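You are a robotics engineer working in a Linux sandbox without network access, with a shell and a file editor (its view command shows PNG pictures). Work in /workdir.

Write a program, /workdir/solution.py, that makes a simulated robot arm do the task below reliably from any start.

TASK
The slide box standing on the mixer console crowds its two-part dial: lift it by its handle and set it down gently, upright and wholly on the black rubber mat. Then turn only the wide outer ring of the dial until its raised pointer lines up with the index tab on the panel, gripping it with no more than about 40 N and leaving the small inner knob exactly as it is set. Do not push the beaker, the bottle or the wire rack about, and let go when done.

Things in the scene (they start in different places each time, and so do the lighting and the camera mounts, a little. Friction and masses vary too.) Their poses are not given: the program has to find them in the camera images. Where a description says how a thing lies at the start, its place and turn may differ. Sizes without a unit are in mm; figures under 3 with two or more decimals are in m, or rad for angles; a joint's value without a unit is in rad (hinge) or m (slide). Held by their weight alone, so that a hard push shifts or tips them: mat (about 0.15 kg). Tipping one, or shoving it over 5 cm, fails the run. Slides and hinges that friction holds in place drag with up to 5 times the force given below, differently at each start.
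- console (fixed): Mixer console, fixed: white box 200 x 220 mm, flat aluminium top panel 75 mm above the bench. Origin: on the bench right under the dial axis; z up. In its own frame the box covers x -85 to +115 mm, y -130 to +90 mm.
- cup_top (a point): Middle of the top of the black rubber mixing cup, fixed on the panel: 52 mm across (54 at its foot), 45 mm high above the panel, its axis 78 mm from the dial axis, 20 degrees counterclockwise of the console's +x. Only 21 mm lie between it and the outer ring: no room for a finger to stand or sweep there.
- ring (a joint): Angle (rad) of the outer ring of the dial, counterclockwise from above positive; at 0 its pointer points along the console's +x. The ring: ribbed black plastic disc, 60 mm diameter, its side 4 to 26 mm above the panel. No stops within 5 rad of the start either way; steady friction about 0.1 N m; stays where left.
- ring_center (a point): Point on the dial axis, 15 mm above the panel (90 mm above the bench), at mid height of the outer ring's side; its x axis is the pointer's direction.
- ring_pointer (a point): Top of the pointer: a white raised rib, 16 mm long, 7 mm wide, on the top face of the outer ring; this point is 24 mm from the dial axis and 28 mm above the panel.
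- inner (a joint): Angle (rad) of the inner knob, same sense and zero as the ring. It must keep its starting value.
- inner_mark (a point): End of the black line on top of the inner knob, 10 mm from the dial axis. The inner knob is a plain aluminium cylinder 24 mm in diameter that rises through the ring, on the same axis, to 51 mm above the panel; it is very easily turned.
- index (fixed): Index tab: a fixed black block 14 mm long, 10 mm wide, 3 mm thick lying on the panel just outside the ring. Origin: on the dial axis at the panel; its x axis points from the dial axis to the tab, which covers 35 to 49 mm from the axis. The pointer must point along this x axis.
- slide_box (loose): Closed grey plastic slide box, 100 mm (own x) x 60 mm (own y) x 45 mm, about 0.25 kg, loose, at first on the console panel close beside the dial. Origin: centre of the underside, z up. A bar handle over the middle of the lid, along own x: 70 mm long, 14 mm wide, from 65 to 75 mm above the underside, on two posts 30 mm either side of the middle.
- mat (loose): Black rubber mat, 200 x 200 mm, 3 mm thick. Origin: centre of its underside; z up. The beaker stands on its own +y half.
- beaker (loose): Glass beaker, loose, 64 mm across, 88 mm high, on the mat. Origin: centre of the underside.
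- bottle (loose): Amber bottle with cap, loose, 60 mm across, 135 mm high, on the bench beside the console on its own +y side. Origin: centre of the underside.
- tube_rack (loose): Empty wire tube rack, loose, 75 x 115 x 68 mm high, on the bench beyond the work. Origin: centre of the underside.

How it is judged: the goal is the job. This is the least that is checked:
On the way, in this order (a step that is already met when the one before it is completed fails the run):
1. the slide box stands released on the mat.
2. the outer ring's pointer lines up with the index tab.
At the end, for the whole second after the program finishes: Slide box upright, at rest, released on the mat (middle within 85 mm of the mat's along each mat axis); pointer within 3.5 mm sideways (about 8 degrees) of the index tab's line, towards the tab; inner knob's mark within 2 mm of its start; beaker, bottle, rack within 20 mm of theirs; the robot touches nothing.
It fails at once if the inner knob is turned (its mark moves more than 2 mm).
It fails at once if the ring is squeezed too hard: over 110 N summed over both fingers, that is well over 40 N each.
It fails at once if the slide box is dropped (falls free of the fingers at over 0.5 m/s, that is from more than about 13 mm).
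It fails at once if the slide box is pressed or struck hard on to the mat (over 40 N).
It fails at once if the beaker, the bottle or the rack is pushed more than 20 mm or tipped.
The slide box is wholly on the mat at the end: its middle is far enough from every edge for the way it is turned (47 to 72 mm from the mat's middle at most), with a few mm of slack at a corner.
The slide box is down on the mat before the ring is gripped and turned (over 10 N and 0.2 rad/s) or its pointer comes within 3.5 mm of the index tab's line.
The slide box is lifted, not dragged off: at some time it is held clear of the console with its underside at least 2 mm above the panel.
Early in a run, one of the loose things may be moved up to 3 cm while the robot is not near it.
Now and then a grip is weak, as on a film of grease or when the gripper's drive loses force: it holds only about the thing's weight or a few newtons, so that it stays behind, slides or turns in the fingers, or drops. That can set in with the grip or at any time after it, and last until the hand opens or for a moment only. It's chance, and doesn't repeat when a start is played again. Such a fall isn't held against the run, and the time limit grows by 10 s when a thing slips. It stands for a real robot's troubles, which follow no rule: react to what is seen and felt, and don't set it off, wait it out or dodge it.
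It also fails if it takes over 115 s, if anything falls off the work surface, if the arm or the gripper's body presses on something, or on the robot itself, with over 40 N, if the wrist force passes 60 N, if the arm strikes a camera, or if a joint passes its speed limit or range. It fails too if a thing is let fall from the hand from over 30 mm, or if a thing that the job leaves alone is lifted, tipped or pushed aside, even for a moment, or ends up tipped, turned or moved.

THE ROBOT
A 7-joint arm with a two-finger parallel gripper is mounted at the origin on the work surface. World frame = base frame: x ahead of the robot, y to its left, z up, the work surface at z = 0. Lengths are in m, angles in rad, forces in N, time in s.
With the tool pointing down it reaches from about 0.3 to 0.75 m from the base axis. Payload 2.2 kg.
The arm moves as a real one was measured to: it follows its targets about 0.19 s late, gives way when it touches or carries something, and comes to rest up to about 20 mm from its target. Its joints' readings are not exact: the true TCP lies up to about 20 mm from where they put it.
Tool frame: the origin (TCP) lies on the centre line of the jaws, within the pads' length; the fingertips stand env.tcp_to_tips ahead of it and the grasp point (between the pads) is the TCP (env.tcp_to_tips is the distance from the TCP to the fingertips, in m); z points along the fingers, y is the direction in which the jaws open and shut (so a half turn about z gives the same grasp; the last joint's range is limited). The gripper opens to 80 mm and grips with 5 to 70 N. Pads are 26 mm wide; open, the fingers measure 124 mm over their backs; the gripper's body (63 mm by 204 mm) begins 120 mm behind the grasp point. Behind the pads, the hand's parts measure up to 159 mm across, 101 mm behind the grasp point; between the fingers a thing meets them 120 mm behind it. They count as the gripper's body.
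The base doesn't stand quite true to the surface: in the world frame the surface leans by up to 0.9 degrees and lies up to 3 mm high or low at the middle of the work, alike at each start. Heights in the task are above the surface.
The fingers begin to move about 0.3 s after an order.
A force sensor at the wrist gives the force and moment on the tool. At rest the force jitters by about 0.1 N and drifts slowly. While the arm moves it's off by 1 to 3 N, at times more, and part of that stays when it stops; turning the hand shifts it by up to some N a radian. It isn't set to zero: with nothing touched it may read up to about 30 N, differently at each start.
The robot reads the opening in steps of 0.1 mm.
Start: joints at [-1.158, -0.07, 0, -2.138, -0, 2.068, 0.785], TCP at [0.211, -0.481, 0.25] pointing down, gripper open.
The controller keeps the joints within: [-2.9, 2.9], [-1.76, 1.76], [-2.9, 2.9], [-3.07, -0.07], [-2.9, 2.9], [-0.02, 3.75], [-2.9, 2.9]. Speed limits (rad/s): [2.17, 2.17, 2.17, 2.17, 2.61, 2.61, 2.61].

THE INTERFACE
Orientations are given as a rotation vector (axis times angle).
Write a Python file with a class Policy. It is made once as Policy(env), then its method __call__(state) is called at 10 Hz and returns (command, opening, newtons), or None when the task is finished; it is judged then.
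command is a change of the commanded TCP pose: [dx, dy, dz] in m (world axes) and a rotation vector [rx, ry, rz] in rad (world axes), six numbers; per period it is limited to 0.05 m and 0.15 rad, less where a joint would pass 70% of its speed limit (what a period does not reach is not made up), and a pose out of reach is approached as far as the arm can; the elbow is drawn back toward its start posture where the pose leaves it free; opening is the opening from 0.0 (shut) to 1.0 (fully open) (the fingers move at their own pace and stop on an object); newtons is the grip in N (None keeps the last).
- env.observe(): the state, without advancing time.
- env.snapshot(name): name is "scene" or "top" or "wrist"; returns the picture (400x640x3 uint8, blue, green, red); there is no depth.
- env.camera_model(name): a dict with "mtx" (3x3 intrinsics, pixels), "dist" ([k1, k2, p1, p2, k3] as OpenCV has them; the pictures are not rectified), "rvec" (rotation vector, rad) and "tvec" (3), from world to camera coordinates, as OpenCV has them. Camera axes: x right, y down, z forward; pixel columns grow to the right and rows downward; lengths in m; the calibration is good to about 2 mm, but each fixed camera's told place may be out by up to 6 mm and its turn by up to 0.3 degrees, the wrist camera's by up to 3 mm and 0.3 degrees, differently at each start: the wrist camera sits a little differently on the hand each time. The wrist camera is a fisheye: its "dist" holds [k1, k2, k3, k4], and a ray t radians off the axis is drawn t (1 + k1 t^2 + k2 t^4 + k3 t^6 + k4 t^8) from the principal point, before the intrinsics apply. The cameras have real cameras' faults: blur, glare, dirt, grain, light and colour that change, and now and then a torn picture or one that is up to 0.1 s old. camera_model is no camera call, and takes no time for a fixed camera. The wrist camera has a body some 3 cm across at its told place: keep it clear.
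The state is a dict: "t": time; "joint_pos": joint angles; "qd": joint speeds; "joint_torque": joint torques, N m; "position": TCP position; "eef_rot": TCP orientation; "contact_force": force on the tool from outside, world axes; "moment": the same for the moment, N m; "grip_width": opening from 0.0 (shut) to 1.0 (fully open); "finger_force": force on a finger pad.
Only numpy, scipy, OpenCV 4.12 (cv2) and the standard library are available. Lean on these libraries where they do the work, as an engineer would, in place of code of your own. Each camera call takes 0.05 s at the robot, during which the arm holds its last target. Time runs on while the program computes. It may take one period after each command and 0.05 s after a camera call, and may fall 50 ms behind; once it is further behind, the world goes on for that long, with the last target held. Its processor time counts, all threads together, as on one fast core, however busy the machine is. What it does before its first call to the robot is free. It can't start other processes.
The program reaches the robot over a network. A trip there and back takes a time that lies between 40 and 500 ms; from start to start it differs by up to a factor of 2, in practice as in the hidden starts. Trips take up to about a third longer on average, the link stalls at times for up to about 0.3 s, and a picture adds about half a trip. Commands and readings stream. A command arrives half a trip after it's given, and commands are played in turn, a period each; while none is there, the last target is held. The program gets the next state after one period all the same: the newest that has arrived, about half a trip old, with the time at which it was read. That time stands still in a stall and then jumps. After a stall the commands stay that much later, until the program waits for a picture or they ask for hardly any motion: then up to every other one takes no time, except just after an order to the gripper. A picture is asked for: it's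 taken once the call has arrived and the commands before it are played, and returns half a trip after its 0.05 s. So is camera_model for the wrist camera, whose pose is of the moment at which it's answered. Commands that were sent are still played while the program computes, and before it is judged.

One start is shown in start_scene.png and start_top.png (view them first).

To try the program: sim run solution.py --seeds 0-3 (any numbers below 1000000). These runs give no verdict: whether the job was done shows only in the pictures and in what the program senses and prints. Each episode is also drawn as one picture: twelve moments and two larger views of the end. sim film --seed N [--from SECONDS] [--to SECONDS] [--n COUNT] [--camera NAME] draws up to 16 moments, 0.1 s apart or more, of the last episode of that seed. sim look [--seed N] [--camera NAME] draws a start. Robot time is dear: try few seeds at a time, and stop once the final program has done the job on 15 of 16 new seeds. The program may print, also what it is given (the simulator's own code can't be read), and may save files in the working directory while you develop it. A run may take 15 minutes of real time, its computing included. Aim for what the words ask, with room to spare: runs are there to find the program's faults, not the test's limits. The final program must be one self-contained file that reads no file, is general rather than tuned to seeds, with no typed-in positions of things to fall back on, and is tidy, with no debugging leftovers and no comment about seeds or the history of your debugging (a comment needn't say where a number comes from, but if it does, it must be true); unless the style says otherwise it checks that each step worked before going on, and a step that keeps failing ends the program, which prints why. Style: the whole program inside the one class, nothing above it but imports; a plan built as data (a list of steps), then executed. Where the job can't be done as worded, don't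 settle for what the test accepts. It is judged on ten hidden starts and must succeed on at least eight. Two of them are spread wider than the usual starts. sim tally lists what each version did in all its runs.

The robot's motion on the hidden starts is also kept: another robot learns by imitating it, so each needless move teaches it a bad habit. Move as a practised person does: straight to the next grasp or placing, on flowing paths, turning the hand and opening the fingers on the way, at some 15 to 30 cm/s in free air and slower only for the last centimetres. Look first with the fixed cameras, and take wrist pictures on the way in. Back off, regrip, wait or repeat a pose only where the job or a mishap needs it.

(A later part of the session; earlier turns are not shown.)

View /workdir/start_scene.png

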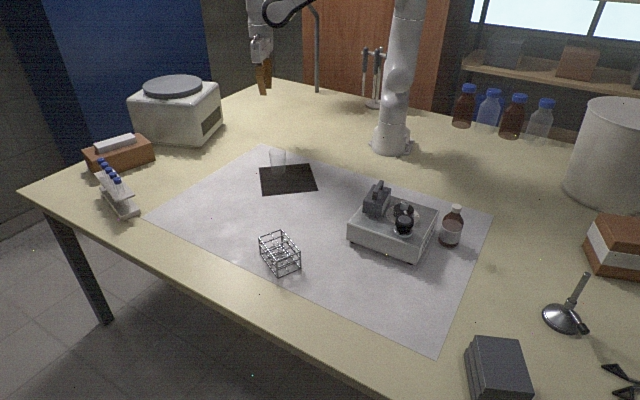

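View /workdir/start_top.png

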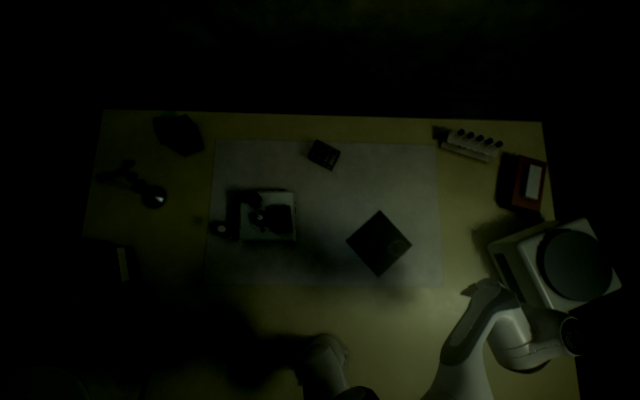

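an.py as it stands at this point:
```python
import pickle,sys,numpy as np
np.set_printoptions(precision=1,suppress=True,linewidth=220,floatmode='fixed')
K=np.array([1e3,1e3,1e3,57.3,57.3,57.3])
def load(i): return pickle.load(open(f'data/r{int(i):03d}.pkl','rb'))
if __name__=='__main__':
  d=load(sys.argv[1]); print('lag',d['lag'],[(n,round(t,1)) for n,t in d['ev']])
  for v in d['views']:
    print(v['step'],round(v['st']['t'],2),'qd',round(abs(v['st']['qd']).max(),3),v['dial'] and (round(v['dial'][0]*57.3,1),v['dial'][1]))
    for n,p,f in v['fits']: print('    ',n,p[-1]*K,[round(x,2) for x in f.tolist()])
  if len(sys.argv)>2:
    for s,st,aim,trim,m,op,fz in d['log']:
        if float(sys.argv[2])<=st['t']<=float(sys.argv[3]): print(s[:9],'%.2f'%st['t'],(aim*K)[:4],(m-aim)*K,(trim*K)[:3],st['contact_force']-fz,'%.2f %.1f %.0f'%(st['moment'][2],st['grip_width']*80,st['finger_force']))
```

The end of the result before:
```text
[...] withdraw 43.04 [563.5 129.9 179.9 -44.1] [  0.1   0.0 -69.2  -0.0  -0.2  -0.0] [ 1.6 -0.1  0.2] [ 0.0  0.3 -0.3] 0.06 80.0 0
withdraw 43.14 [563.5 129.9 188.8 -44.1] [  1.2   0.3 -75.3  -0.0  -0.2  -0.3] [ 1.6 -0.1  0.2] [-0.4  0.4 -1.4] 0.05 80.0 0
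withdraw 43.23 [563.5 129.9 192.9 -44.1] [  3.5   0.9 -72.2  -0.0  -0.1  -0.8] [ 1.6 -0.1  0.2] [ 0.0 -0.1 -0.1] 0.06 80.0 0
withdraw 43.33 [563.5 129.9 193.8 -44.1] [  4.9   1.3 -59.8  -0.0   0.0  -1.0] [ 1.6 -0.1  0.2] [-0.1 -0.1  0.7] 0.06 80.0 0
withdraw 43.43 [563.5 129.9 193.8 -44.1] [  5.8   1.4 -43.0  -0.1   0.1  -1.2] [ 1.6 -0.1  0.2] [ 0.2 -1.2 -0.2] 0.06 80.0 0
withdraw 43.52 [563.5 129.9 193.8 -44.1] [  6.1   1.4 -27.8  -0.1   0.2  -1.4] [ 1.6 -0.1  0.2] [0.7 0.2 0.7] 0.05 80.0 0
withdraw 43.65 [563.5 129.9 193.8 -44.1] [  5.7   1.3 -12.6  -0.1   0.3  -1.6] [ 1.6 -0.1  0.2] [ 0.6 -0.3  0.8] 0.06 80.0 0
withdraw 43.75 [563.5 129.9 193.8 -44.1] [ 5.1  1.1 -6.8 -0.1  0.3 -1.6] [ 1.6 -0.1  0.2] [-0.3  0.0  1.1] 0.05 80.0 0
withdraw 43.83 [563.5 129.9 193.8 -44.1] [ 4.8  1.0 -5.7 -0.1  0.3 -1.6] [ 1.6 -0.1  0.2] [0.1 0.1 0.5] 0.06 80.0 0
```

```bash
cd /workdir; cat > show.py <<'E'
import sys,pickle
exec(open('solution.py').read())
from an import load
P=Policy(None)
def mkv(v):
    w=P.View(v['pic'],v['lens'],v['R'],v['eye']); w.free=v['free'].astype(np.float32); return w
def tile(v,half=120,k=1.6):
    w=mkv(v); t=v['pic'].astype(float)*(.75+.25*v['free'][...,None]); o=np.array([329-half,190-half])
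    t=t[o[1]:o[1]+2*half,o[0]:o[0]+2*half]; t=(np.clip(t/np.percentile(t,99),0,1)*255).astype(np.uint8)
    t=cv2.resize(t,None,fx=k,fy=k,interpolation=cv2.INTER_CUBIC)
    items=[(getattr(P,n),p[-1]) for n,p,f in v['fits']]
    if v['step']=='sight mat':
        b=complex(v['post']['beaker']); items.append((P.beaker_model,np.array([b.real,b.imag,v['post']['mat'][2],0,0,0])))
    for (m,p),col in zip(items,[(0,0,255),(0,255,0),(255,255,0),(0,255,255)]*3):
        s=m.visible(p,w.eye)
        for q in (w.project(m.place(p,m.xy[s],m.z[s]))-o+.5)*k-.5: cv2.circle(t,tuple((q*8).astype(int)),5,col,-1,cv2.LINE_AA,3)
    cv2.putText(t,'%s %.1f %s'%(v['step'],v['st']['t'],'%.1f %s'%(v['dial'][0]*57.3,v['dial'][1]) if v['dial'] else ''),(3,14),0,.5,(255,0,255),1)
    return t
if __name__=='__main__':
    rows=[]
    for s in sys.argv[1:]:
        T=[tile(v) for v in load(s)['views'] if len(v['lens']['dist'])==4]
        if len(sys.argv)>2: T=T[:4]+T[-1:]
        T+=[T[0]*0]*(-len(T)%5); cv2.putText(T[0],s,(3,40),0,.8,(0,0,255),2)
        rows+=[np.hstack(T[i:i+5]) for i in range(0,len(T),5)]
    cv2.imwrite('v.png',np.vstack(rows))
E
python3 show.py 0
```

View /workdir/v.png

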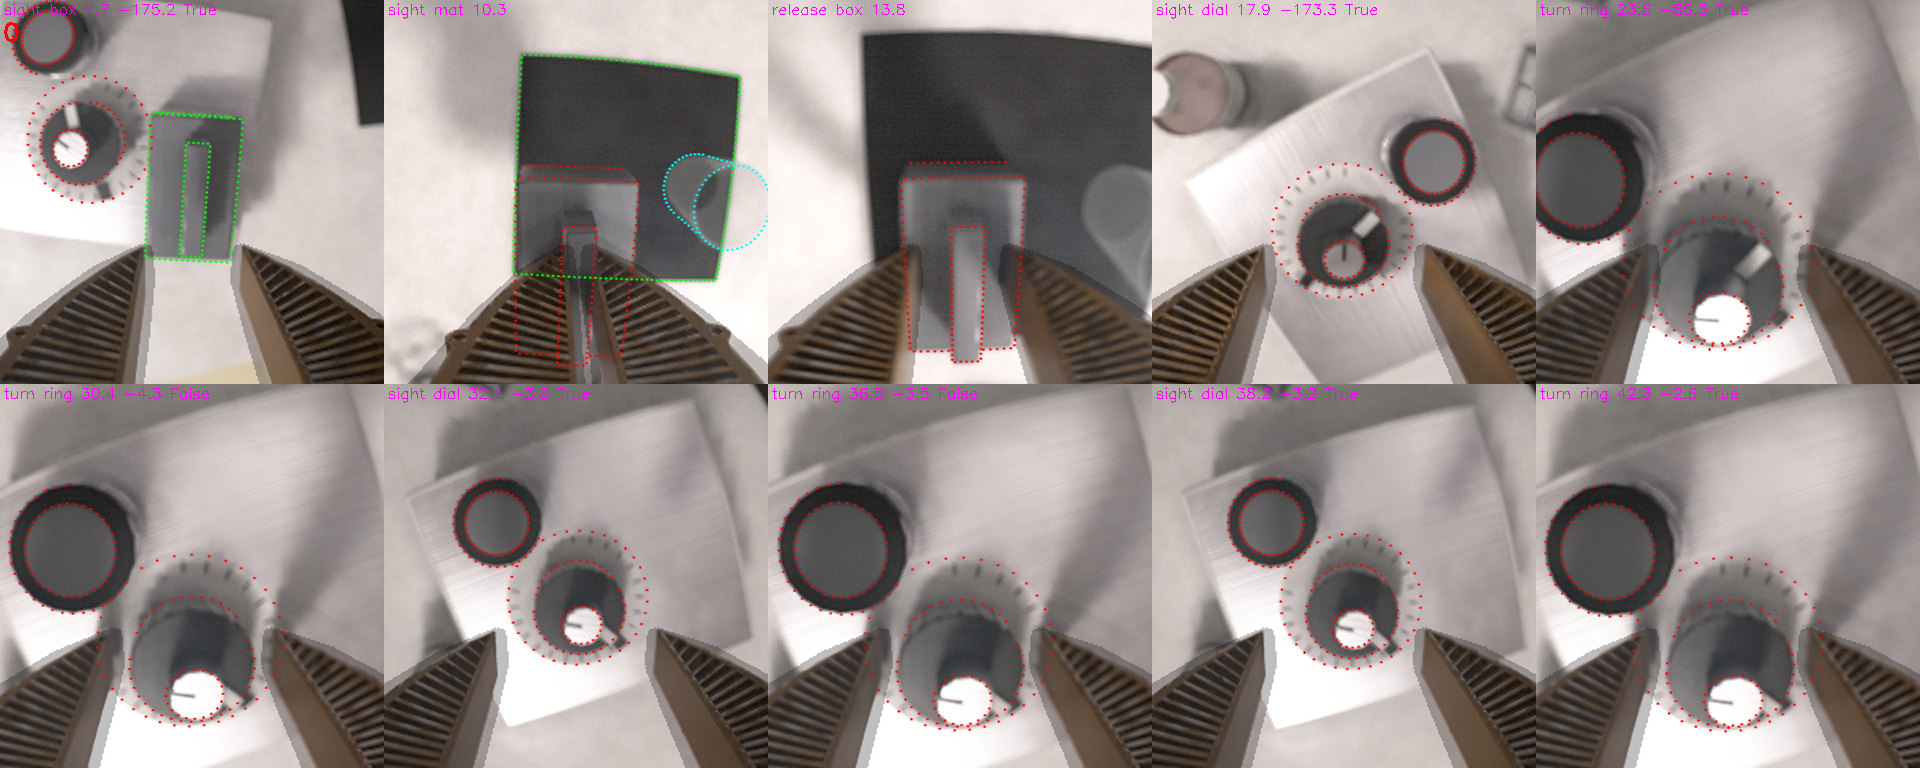

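```bash
cd /workdir; python3 - <<'E'
from an import *
d=load(0)
for s,st,aim,trim,m,op,fz in d['log']:
    if s=='turn ring' and st['t']<37: print('%.2f aim %.1f err %.1f trim %.1f Mz %.2f gap %.1f'%(st['t'],aim[3]*57.3,(m-aim)[3]*57.3,trim[3]*57.3,st['moment'][2],st['grip_width']*80),((m-aim)*K)[:3],st['contact_force']-fz)
E
```

```text
19.40 aim 37.5 err 0.4 trim 1.4 Mz -0.06 gap 80.0 [-7.1 -3.1 17.5] [-0.1 -0.8 -1.6]
19.52 aim 37.5 err 0.4 trim 1.3 Mz -0.07 gap 80.0 [-6.7 -2.9  8.8] [ 0.0 -0.6  0.1]
19.62 aim 37.5 err 0.4 trim 1.3 Mz -0.07 gap 80.0 [-6.2 -2.7  3.3] [ 0.1  0.3 -0.4]
19.71 aim 37.5 err 0.4 trim 1.2 Mz -0.07 gap 80.0 [-6.0 -2.7  0.9] [-0.2 -0.5 -0.1]
19.82 aim 37.5 err 0.4 trim 1.2 Mz -0.07 gap 80.0 [-5.8 -2.7 -0.6] [-0.2 -0.5  0.2]
19.91 aim 37.5 err 0.4 trim 1.2 Mz -0.07 gap 80.0 [-5.6 -2.7 -1.2] [-0.1 -0.4 -0.0]
20.02 aim 37.5 err 0.5 trim 1.2 Mz -0.07 gap 76.7 [-5.3 -2.8 -1.7] [-0.0 -0.2 -0.1]
20.12 aim 37.5 err 0.5 trim 1.2 Mz -0.07 gap 67.6 [-5.2 -2.9 -2.0] [ 0.1 -0.3  0.1]
20.22 aim 37.5 err 0.6 trim 1.2 Mz -0.05 gap 57.9 [-5.9 -1.0 -2.4] [-7.4  0.5  3.2]
20.30 aim 37.3 err 0.9 trim 1.0 Mz -0.23 gap 56.9 [-6.0 -0.7 -2.4] [-6.1 -1.7  6.2]
20.42 aim 36.2 err 2.1 trim 0.9 Mz -0.25 gap 56.9 [-6.0 -0.8 -2.5] [-6.7 -0.3  7.0]
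20.52 aim 33.5 err 4.8 trim 0.8 Mz -0.28 gap 56.9 [-6.0 -0.8 -2.5] [-6.9 -0.3  7.2]
20.61 aim 29.0 err 9.2 trim 0.7 Mz -0.32 gap 56.9 [-6.0 -0.8 -2.4] [-6.7 -0.1  7.2]
20.70 aim 23.3 err 15.0 trim 0.6 Mz -0.29 gap 56.9 [-6.0 -0.8 -2.4] [-6.7 -0.1  7.0]
20.81 aim 17.0 err 21.2 trim 0.5 Mz -0.12 gap 56.9 [-6.0 -0.7 -2.4] [-6.9 -0.1  7.2]
20.92 aim 10.7 err 27.2 trim 0.4 Mz 0.44 gap 56.9 [-6.1 -0.7 -2.4] [-7.3 -0.1  6.9]
21.02 aim 4.4 err 31.8 trim 0.4 Mz 0.47 gap 56.9 [-6.2 -0.5 -2.4] [-7.5  0.4  7.4]
21.12 aim -1.9 err 34.4 trim 0.3 Mz 0.47 gap 56.9 [-6.4 -0.1 -2.4] [-6.3  0.8  7.3]
21.23 aim -8.2 err 35.2 trim 0.2 Mz 0.47 gap 56.9 [-6.8  0.6 -2.3] [-6.2  0.0  7.9]
21.32 aim -14.5 err 36.1 trim 0.1 Mz 0.47 gap 56.9 [-7.1  1.3 -2.3] [-8.2  1.4  7.4]
21.42 aim -20.8 err 36.2 trim 0.0 Mz 0.46 gap 56.9 [-7.3  2.1 -2.3] [-7.4  2.4  7.9]
21.52 aim -27.1 err 36.2 trim -0.1 Mz 0.46 gap 56.9 [-7.6  2.9 -2.3] [-7.4  1.8  6.4]
21.61 aim -33.4 err 36.7 trim -0.2 Mz 0.47 gap 56.9 [-7.7  3.7 -2.3] [-5.6  3.6  6.1]
21.72 aim -39.3 err 35.7 trim -0.2 Mz 0.48 gap 56.9 [-7.8  4.7 -2.2] [-4.4  3.5  4.1]
21.81 aim -44.0 err 34.5 trim -0.3 Mz 0.48 gap 56.9 [-7.8  5.4 -2.0] [-1.3  5.0  0.5]
21.92 aim -46.9 err 30.5 trim -0.4 Mz 0.48 gap 56.9 [-7.6  6.4 -2.0] [-1.3  5.5  1.6]
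22.02 aim -48.2 err 25.4 trim -0.5 Mz 0.49 gap 56.9 [-7.4  7.2 -1.9] [-1.2  5.9 -0.4]
22.12 aim -48.4 err 19.4 trim -0.6 Mz 0.50 gap 56.9 [-7.0  8.0 -1.9] [-0.4  5.0 -0.4]
22.22 aim -48.4 err 13.6 trim -0.9 Mz 0.51 gap 56.9 [-6.6  8.7 -1.9] [-0.7  5.5 -0.6]
22.32 aim -48.4 err 8.6 trim -1.4 Mz 0.49 gap 56.9 [-6.2  9.3 -1.9] [-0.1  6.6 -0.7]
22.43 aim -48.4 err 5.3 trim -2.1 Mz 0.50 gap 56.9 [-5.9  9.6 -1.9] [-0.5  6.5 -0.6]
22.50 aim -48.4 err 3.8 trim -2.1 Mz 0.50 gap 56.9 [-5.8  9.8 -1.9] [-0.8  6.2 -0.3]
22.61 aim -48.4 err 2.7 trim -2.1 Mz 0.49 gap 56.9 [-5.6  9.9 -1.9] [-1.1  6.3 -0.3]
22.72 aim -48.4 err 2.0 trim -2.1 Mz 0.50 gap 56.9 [-5.6  9.9 -1.9] [-0.5  6.6 -0.7]
22.82 aim -48.4 err 1.3 trim -2.1 Mz 0.51 gap 56.9 [-5.5 10.0 -1.9] [-0.1  7.3 -1.0]
22.91 aim -48.4 err 0.9 trim -2.1 Mz 0.50 gap 56.9 [-5.5 10.0 -1.9] [-0.6  7.3 -0.3]
23.02 aim -48.4 err 0.6 trim -2.1 Mz 0.50 gap 56.9 [-5.4 10.0 -1.9] [-0.7  7.3 -0.6]
23.12 aim -48.4 err 0.2 trim -2.1 Mz 0.07 gap 60.3 [-5.3  9.5 -1.9] [0.6 2.5 0.4]
23.61 aim -49.4 err -0.2 trim -1.0 Mz 0.05 gap 80.0 [-0.0 -0.0 -0.0] [0.0 0.0 0.0]
23.81 aim -48.3 err -1.3 trim -1.0 Mz 0.06 gap 80.0 [-0.0 -0.1 -0.1] [-0.1 -0.1  0.0]
23.91 aim -45.6 err -4.0 trim -1.0 Mz 0.06 gap 80.0 [-0.1 -0.3 -0.3] [-0.0 -0.1  0.1]
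24.02 aim -41.1 err -8.5 trim -1.0 Mz 0.06 gap 80.0 [-0.2 -0.6 -0.5] [-0.2  0.1  0.0]
24.06 aim -35.4 err -14.2 trim -0.9 Mz 0.07 gap 80.0 [-0.3 -1.1 -0.9] [-0.1 -0.1 -0.0]
24.06 aim -29.1 err -20.5 trim -0.8 Mz 0.07 gap 80.0 [-0.5 -1.5 -1.3] [-0.1 -0.1 -0.0]
24.30 aim -22.8 err -26.7 trim -0.8 Mz 0.06 gap 80.0 [-0.6 -2.2 -1.7] [ 0.1 -0.2 -0.0]
24.42 aim -16.5 err -32.2 trim -0.7 Mz 0.07 gap 80.0 [-0.8 -2.3 -2.2] [-0.1 -0.2  0.4]
24.52 aim -10.2 err -37.9 trim -0.6 Mz 0.02 gap 80.0 [-1.1 -2.3 -2.6] [-0.5 -0.8  0.5]
24.62 aim -3.9 err -41.6 trim -0.3 Mz 0.03 gap 80.0 [-1.4 -2.2 -3.0] [0.0 0.1 0.6]
24.71 aim 2.4 err -44.4 trim -0.1 Mz 0.04 gap 80.0 [-1.4 -2.3 -3.4] [-1.2 -0.4 -0.1]
24.82 aim 8.7 err -44.4 trim 0.1 Mz 0.04 gap 80.0 [-1.2 -2.4 -3.4] [-0.8  0.0 -1.3]
24.91 aim 15.1 err -45.7 trim 0.2 Mz 0.02 gap 80.0 [-0.9 -2.6 -3.5] [-0.9  0.5 -0.4]
25.01 aim 21.4 err -45.8 trim 0.3 Mz 0.02 gap 80.0 [-0.5 -2.6 -3.4] [-1.3 -1.7 -0.2]
25.11 aim 27.4 err -45.6 trim 0.5 Mz 0.01 gap 80.0 [-0.0 -2.4 -3.2] [-0.9 -0.5 -0.9]
25.21 aim 32.5 err -44.2 trim 0.6 Mz -0.00 gap 80.0 [ 0.5 -2.1 -2.9] [ 0.2 -1.7  0.9]
25.31 aim 35.9 err -41.0 trim 0.7 Mz 0.01 gap 80.0 [ 1.1 -1.6 -2.5] [-1.1 -1.1  0.5]
25.43 aim 37.5 err -35.2 trim 0.9 Mz -0.02 gap 80.0 [ 1.9 -0.9 -1.7] [-1.3 -0.7 -1.0]
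25.52 aim 38.0 err -29.7 trim 1.1 Mz -0.02 gap 80.0 [ 2.4 -0.3 -1.1] [-0.2 -2.2 -1.1]
25.62 aim 38.0 err -23.3 trim 1.5 Mz -0.04 gap 80.0 [ 3.1  0.4 -0.4] [-0.8 -1.7 -0.2]
25.72 aim 38.0 err -17.0 trim 2.3 Mz -0.03 gap 80.0 [3.7 1.2 0.2] [-2.3 -0.7 -0.1]
25.81 aim 38.0 err -11.7 trim 3.4 Mz -0.05 gap 80.0 [4.0 1.8 0.7] [-1.4 -1.5  0.1]
25.92 aim 38.0 err -6.6 trim 4.2 Mz -0.04 gap 80.0 [4.0 2.2 1.1] [-1.0 -1.2 -0.2]
26.02 aim 38.0 err -3.3 trim 4.3 Mz -0.05 gap 80.0 [3.9 2.5 1.5] [-1.5 -1.6  0.1]
26.11 aim 38.0 err -1.8 trim 4.3 Mz -0.07 gap 80.0 [3.7 2.6 1.6] [-0.7 -1.8  0.5]
26.22 aim 38.0 err -0.6 trim 4.3 Mz -0.07 gap 80.0 [3.3 2.4 1.7] [-1.4 -1.2 -0.3]
26.31 aim 38.0 err 0.1 trim 4.3 Mz -0.07 gap 80.0 [2.9 2.2 1.7] [-1.0 -1.4 -0.3]
26.42 aim 38.0 err 1.2 trim 4.3 Mz -0.07 gap 79.8 [2.3 2.0 1.5] [-0.8 -1.9  0.1]
26.52 aim 38.0 err 2.0 trim 4.3 Mz -0.07 gap 73.1 [1.8 1.8 1.4] [-1.2 -1.0 -0.0]
26.61 aim 38.0 err 2.5 trim 4.3 Mz -0.07 gap 64.3 [1.3 1.6 1.2] [-1.3 -1.3  0.4]
26.73 aim 37.8 err 3.0 trim 3.8 Mz -0.14 gap 56.8 [ 2.7 -0.4  1.4] [-0.5 -2.7 -0.2]
26.82 aim 36.7 err 4.1 trim 3.3 Mz -0.16 gap 56.8 [ 2.7 -0.4  1.4] [-0.7 -1.8  0.7]
26.92 aim 34.0 err 6.8 trim 2.9 Mz -0.14 gap 56.8 [ 2.7 -0.5  1.4] [-0.6 -1.8  0.5]
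26.92 aim 29.5 err 11.3 trim 2.6 Mz -0.14 gap 56.8 [ 2.7 -0.5  1.4] [-0.6 -1.8  0.5]
26.92 aim 23.8 err 17.1 trim 2.4 Mz -0.14 gap 56.8 [ 2.7 -0.5  1.4] [-0.6 -1.8  0.5]
27.22 aim 17.5 err 23.3 trim 2.4 Mz -0.15 gap 56.8 [ 2.7 -0.5  1.4] [-0.6 -1.8  0.4]
27.32 aim 11.2 err 29.6 trim 2.3 Mz -0.14 gap 56.8 [ 2.7 -0.5  1.4] [-0.7 -1.3  0.5]
27.41 aim 4.9 err 35.9 trim 2.2 Mz -0.16 gap 56.8 [ 2.7 -0.5  1.3] [-1.0 -0.6  0.8]
27.52 aim -1.4 err 41.8 trim 1.8 Mz 0.40 gap 56.8 [ 2.7 -0.5  1.3] [-0.7 -0.2  1.1]
27.62 aim -7.7 err 45.9 trim 1.6 Mz 0.41 gap 56.8 [ 2.8 -0.6  1.4] [-1.3 -0.1  1.7]
27.72 aim -14.0 err 48.5 trim 1.5 Mz 0.43 gap 56.8 [ 2.8 -0.6  1.4] [-1.2  0.4  0.7]
27.82 aim -20.3 err 49.6 trim 1.3 Mz 0.43 gap 56.8 [ 2.9 -0.7  1.4] [-0.5  0.1  1.4]
27.92 aim -26.6 err 49.9 trim 1.1 Mz 0.43 gap 56.8 [ 3.0 -0.8  1.4] [ 0.3 -1.4  0.3]
28.02 aim -32.8 err 49.9 trim 1.0 Mz 0.43 gap 56.8 [ 3.1 -1.0  1.4] [0.6 0.0 0.6]
28.12 aim -38.1 err 48.8 trim 0.8 Mz 0.45 gap 56.8 [ 3.2 -1.2  1.4] [ 0.0  0.0 -0.2]
28.22 aim -41.8 err 46.0 trim 0.7 Mz 0.46 gap 56.8 [ 3.2 -1.4  1.4] [-0.8  0.7 -0.5]
28.31 aim -43.8 err 42.1 trim 0.5 Mz 0.46 gap 56.8 [ 3.3 -1.6  1.4] [-1.0  0.0 -0.1]
28.42 aim -44.5 err 35.7 trim 0.3 Mz 0.48 gap 56.8 [ 3.3 -1.8  1.4] [-2.6 -1.1  0.6]
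28.42 aim -44.5 err 35.7 trim 0.0 Mz 0.48 gap 56.8 [ 3.3 -1.8  1.4] [-2.6 -1.1  0.6]
28.42 aim -44.5 err 35.7 trim -0.2 Mz 0.48 gap 56.8 [ 3.3 -1.8  1.4] [-2.6 -1.1  0.6]
28.71 aim -44.5 err 17.2 trim -1.7 Mz 0.50 gap 56.8 [ 3.2 -2.4  1.4] [-1.9 -0.2  0.2]
28.81 aim -44.5 err 11.8 trim -1.7 Mz 0.51 gap 56.8 [ 3.1 -2.6  1.4] [-2.1 -1.6  0.1]
28.92 aim -44.5 err 7.9 trim -1.7 Mz 0.51 gap 56.8 [ 3.1 -2.7  1.5] [-2.2 -0.9 -0.2]
29.01 aim -44.5 err 5.6 trim -1.7 Mz 0.50 gap 56.8 [ 3.0 -2.8  1.5] [-1.8 -0.8  0.4]
29.11 aim -44.5 err 4.0 trim -1.7 Mz 0.50 gap 56.8 [ 3.0 -2.8  1.4] [-2.1 -0.6  0.6]
29.22 aim -44.5 err 3.0 trim -1.7 Mz 0.51 gap 56.8 [ 3.0 -2.8  1.4] [-2.3 -1.6  0.5]
29.32 aim -44.5 err 2.5 trim -1.7 Mz 0.53 gap 56.8 [ 3.0 -2.9  1.4] [-2.6 -1.3  0.9]
29.40 aim -44.5 err 1.7 trim -1.7 Mz 0.51 gap 56.8 [ 3.0 -2.9  1.4] [-2.9 -1.5  0.8]
29.52 aim -44.5 err 1.0 trim -1.7 Mz 0.52 gap 56.8 [ 2.9 -2.9  1.4] [-2.7 -1.1  0.5]
29.60 aim -44.5 err 0.8 trim -1.7 Mz 0.36 gap 56.9 [ 2.9 -2.9  1.4] [-1.9 -2.0 -2.1]
33.98 aim -41.6 err -0.4 trim 1.4 Mz 0.05 gap 80.0 [-4.9 -1.4 10.3] [-0.4 -0.4  0.3]
34.08 aim -41.6 err -0.2 trim 1.4 Mz 0.04 gap 80.0 [-4.0 -1.3  4.3] [-0.2 -0.4  0.6]
34.17 aim -41.6 err -0.1 trim 1.4 Mz 0.05 gap 80.0 [-3.2 -1.2  1.5] [-0.5 -0.4 -0.4]
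34.27 aim -41.6 err 0.0 trim 1.4 Mz 0.05 gap 80.0 [-2.2 -1.0  0.0] [-0.1 -0.4 -0.2]
34.38 aim -41.6 err 0.1 trim 1.4 Mz 0.05 gap 80.0 [-1.3 -0.8 -0.4] [-0.1 -0.1  0.3]
34.48 aim -41.6 err 0.1 trim 1.4 Mz 0.05 gap 80.0 [-0.6 -0.6 -0.5] [ 0.0 -0.0 -0.0]
34.58 aim -41.6 err 0.2 trim 1.4 Mz 0.04 gap 76.0 [-0.2 -0.4 -0.6] [-0.3 -0.2  0.1]
34.67 aim -41.6 err 0.2 trim 1.4 Mz 0.04 gap 66.8 [ 0.1 -0.3 -0.7] [-0.1  0.1  0.2]
34.77 aim -42.0 err 0.6 trim 1.4 Mz 0.04 gap 57.1 [ 0.3 -0.2 -0.7] [-0.6 -0.3  1.1]
34.87 aim -43.8 err 2.4 trim 1.3 Mz 0.05 gap 56.9 [ 0.3 -0.3 -0.7] [-0.9 -0.0  1.4]
34.98 aim -45.1 err 3.7 trim 1.3 Mz 0.07 gap 56.9 [ 0.3 -0.3 -0.7] [-0.9 -0.3  1.3]
35.08 aim -45.2 err 3.8 trim 1.3 Mz 0.05 gap 56.9 [ 0.2 -0.3 -0.7] [-0.9 -0.4  1.4]
35.17 aim -45.2 err 3.8 trim 1.2 Mz 0.06 gap 56.9 [ 0.3 -0.3 -0.7] [-0.9 -0.2  1.3]
35.27 aim -45.2 err 3.8 trim 0.9 Mz 0.06 gap 56.9 [ 0.3 -0.3 -0.7] [-1.1  0.4  1.3]
35.38 aim -45.2 err 3.7 trim 0.9 Mz 0.27 gap 56.9 [ 0.3 -0.3 -0.7] [-0.9  0.6  1.3]
35.46 aim -45.2 err 3.6 trim 0.9 Mz 0.49 gap 56.9 [ 0.3 -0.3 -0.7] [-1.2  0.4  1.4]
35.58 aim -45.2 err 3.5 trim 0.9 Mz 0.51 gap 56.9 [ 0.3 -0.3 -0.7] [-1.1  0.3  1.4]
35.67 aim -45.2 err 3.4 trim 0.9 Mz 0.51 gap 56.9 [ 0.3 -0.3 -0.7] [-1.0  0.3  1.4]
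35.77 aim -45.2 err 3.3 trim 0.9 Mz 0.50 gap 56.9 [ 0.3 -0.3 -0.7] [-1.0  0.5  1.3]
35.88 aim -45.2 err 3.2 trim 0.9 Mz 0.51 gap 56.9 [ 0.3 -0.3 -0.7] [-1.3  0.3  1.3]
35.97 aim -45.2 err 3.0 trim 0.9 Mz 0.10 gap 59.2 [ 0.3 -0.4 -0.7] [-0.5  0.4  0.4]
```

```bash
cd /workdir; cat > dyn.py <<'E'
import pickle,numpy as np
from scipy.spatial.transform import Rotation as R
np.set_printoptions(precision=1,suppress=True,linewidth=220,floatmode='fixed')
DH=[(0,.333,0),(0,0,-np.pi/2),(0,.316,np.pi/2),(.0825,0,np.pi/2),(-.0825,.384,-np.pi/2),(0,0,np.pi/2),(.088,0,np.pi/2)]
def fk(q,p):
    T=np.eye(4);J=[]
    for (a,d,al),t in zip(DH,q):
        c,s,ca,sa=np.cos(t),np.sin(t),np.cos(al),np.sin(al)
        T=T@np.array([[c,-s,0,a],[s*ca,c*ca,-sa,-sa*d],[s*sa,c*sa,ca,ca*d],[0,0,0,1]])
        J.append(np.r_[np.cross(T[:3,2],p-T[:3,3]),T[:3,2]])
    return T,np.array(J).T
if __name__=='__main__':
  for i in range(4):
    log,pics,c,m=pickle.load(open(f'data/w{i:03d}.pkl','rb'))
    for k in range(1,len(log)):
        st,p,y=log[k-1]
        if log[k][0]['t']-st['t']>.5 and k>3 or k==len(log)-1:
            st,p,y=log[k-2]
            T,J=fk(st['joint_pos'],st['position'])
            e=np.r_[p-st['position'],(R.from_euler('z',y)*R.from_euler('x',np.pi)*R.from_rotvec(st['eef_rot']).inv()).as_rotvec()]
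            mv=st['joint_pos']-log[k-12][0]['joint_pos']
            print(i,e*[1e3,1e3,1e3,57.3,57.3,57.3],'dq',np.linalg.pinv(J)@e*1e3,'moved',mv*1e3)
  print(T[:3,:3].T@(st['position']-T[:3,3])*1e3)
E
python3 dyn.py
```

```text
0 [ 6.4 -0.1  2.5 -0.6  0.0 -0.9] dq [ -0.5  18.7   4.9  27.2 -20.0 -10.8  30.7] moved [179.1 122.6 -87.1 107.7 -61.0   0.0  67.1]
0 [ 2.4 -1.5  0.3 -0.8 -0.7 -0.9] dq [  1.1  -1.8   2.5  -3.5 -18.3  12.3  29.0] moved [ 91.0  59.2 -86.5 -19.7 -16.9  65.2  12.7]
0 [ 3.9 -0.0  3.6 -0.7  0.4 -1.0] dq [  3.7  13.7  -0.4  29.8 -15.3 -25.7  28.5] moved [106.3 101.0 -22.5 114.4 -19.2   0.0 430.2]
0 [ 3.6 -0.4  3.4 -0.4  0.5  1.2] dq [  0.0  13.2   0.4  28.9  -7.8 -26.0 -17.1] moved [  11.2   -0.0  -13.0    0.2   -0.0   -0.0 -295.7]
0 [ 1.8  1.9  3.6  1.1  0.9 -1.3] dq [ -2.3  16.6   0.2  37.8  15.6 -43.4  14.7] moved [-116.1   93.8  -13.5  128.0   20.4  -40.5  147.3]
1 [-0.0 -2.4  3.8 -0.3  1.3  1.3] dq [  2.2  15.6   0.2  35.9 -15.5 -41.6 -14.0] moved [109.1  80.7 -44.4  98.2 -16.8 -14.3 -79.8]
1 [ 1.0 -0.5  1.1 -0.2 -0.5  1.1] dq [ -1.3  -5.3   1.5  -6.6  -1.9  10.8 -18.4] moved [ 51.3  49.4 -53.1  -8.9  -0.0  29.6  -1.9]
1 [-2.7  4.3  4.5  0.3 -0.9 -1.4] dq [  1.5 -25.1   1.3 -23.3  11.6  11.9  20.9] moved [  88.7 -111.3  -11.4 -143.7    6.1   33.9  428.0]
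1 [-3.1  2.6  4.5  0.3 -0.8  1.0] dq [ -1.5 -25.3   1.4 -23.5  10.6  11.9 -22.8] moved [   1.7    0.0   -2.4   -0.0    0.1    0.0 -325.9]
1 [ 1.9 -1.0  3.5 -1.3  0.8 -1.0] dq [  6.0  17.1  -1.3  37.6 -22.1 -42.7  33.6] moved [142.4  67.2  -5.8  92.6  -1.4 -10.5 456.1]
2 [ 5.9  0.1  2.6 -0.6  0.1 -0.9] dq [  0.2  18.9   4.1  28.4 -20.5 -14.4  30.8] moved [ 178.4  111.5 -104.5   98.3  -56.3    0.0   57.8]
2 [ 2.6 -1.4  0.6 -0.8 -0.8 -0.9] dq [  1.7  -2.2   1.8  -3.5 -18.3  12.3  28.9] moved [ 95.0  57.0 -91.2 -18.2 -14.4  60.6  10.7]
2 [ 2.9  0.0  3.9 -0.8  0.6 -1.0] dq [  4.3  13.3  -1.1  31.5 -13.9 -31.4  27.7] moved [103.0  98.2 -37.0 112.5 -16.0  -0.0 363.7]
2 [ 2.7 -0.5  3.7 -0.5  0.7  1.2] dq [  0.0  12.9   0.4  30.6  -7.8 -31.6 -17.0] moved [   1.2   -0.0   -3.4    0.1    0.0   -0.0 -244.3]
2 [ 1.5  1.7  3.7  1.0  1.0 -1.3] dq [ -3.8  17.4   0.5  40.2  15.2 -43.8  13.9] moved [-90.2  91.3  -2.1 134.4  16.4 -48.2 141.4]
3 [ 7.0 -2.8  2.2  0.2 -0.5  1.1] dq [  1.3  15.4  -2.0  21.4   5.3  -0.4 -22.3] moved [ 77.4   5.8 -17.8  -0.0   0.0   8.4 -59.6]
3 [ 0.5 -1.8  0.3 -0.6 -0.3  1.0] dq [  0.3  -3.6   0.1  -5.5  -7.2  11.6 -12.7] moved [ 33.6  58.3 -32.1 -24.0  -0.0  77.3   0.0]
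3 [-0.7  4.2  3.4 -0.0 -1.0 -1.3] dq [  2.1 -23.9   2.2 -19.5  12.5  11.9  19.6] moved [ 56.4 -93.2  51.0 -98.4   3.4   8.2 451.8]
3 [-3.2 -2.0  3.1 -1.2 -0.5  1.4] dq [ -0.8 -22.4   2.1 -18.8 -20.7  11.8 -11.6] moved [  17.7    0.0  -16.6    0.0   -3.7    0.0 -330.8]
3 [ 1.7  0.0  3.8 -1.0  0.9 -1.1] dq [  8.1  17.0  -2.5  38.6 -15.9 -42.8  30.3] moved [211.6 221.2 -45.8 279.2 -64.8 -76.0 511.0]
[ -0.0  -0.0 293.3]
```

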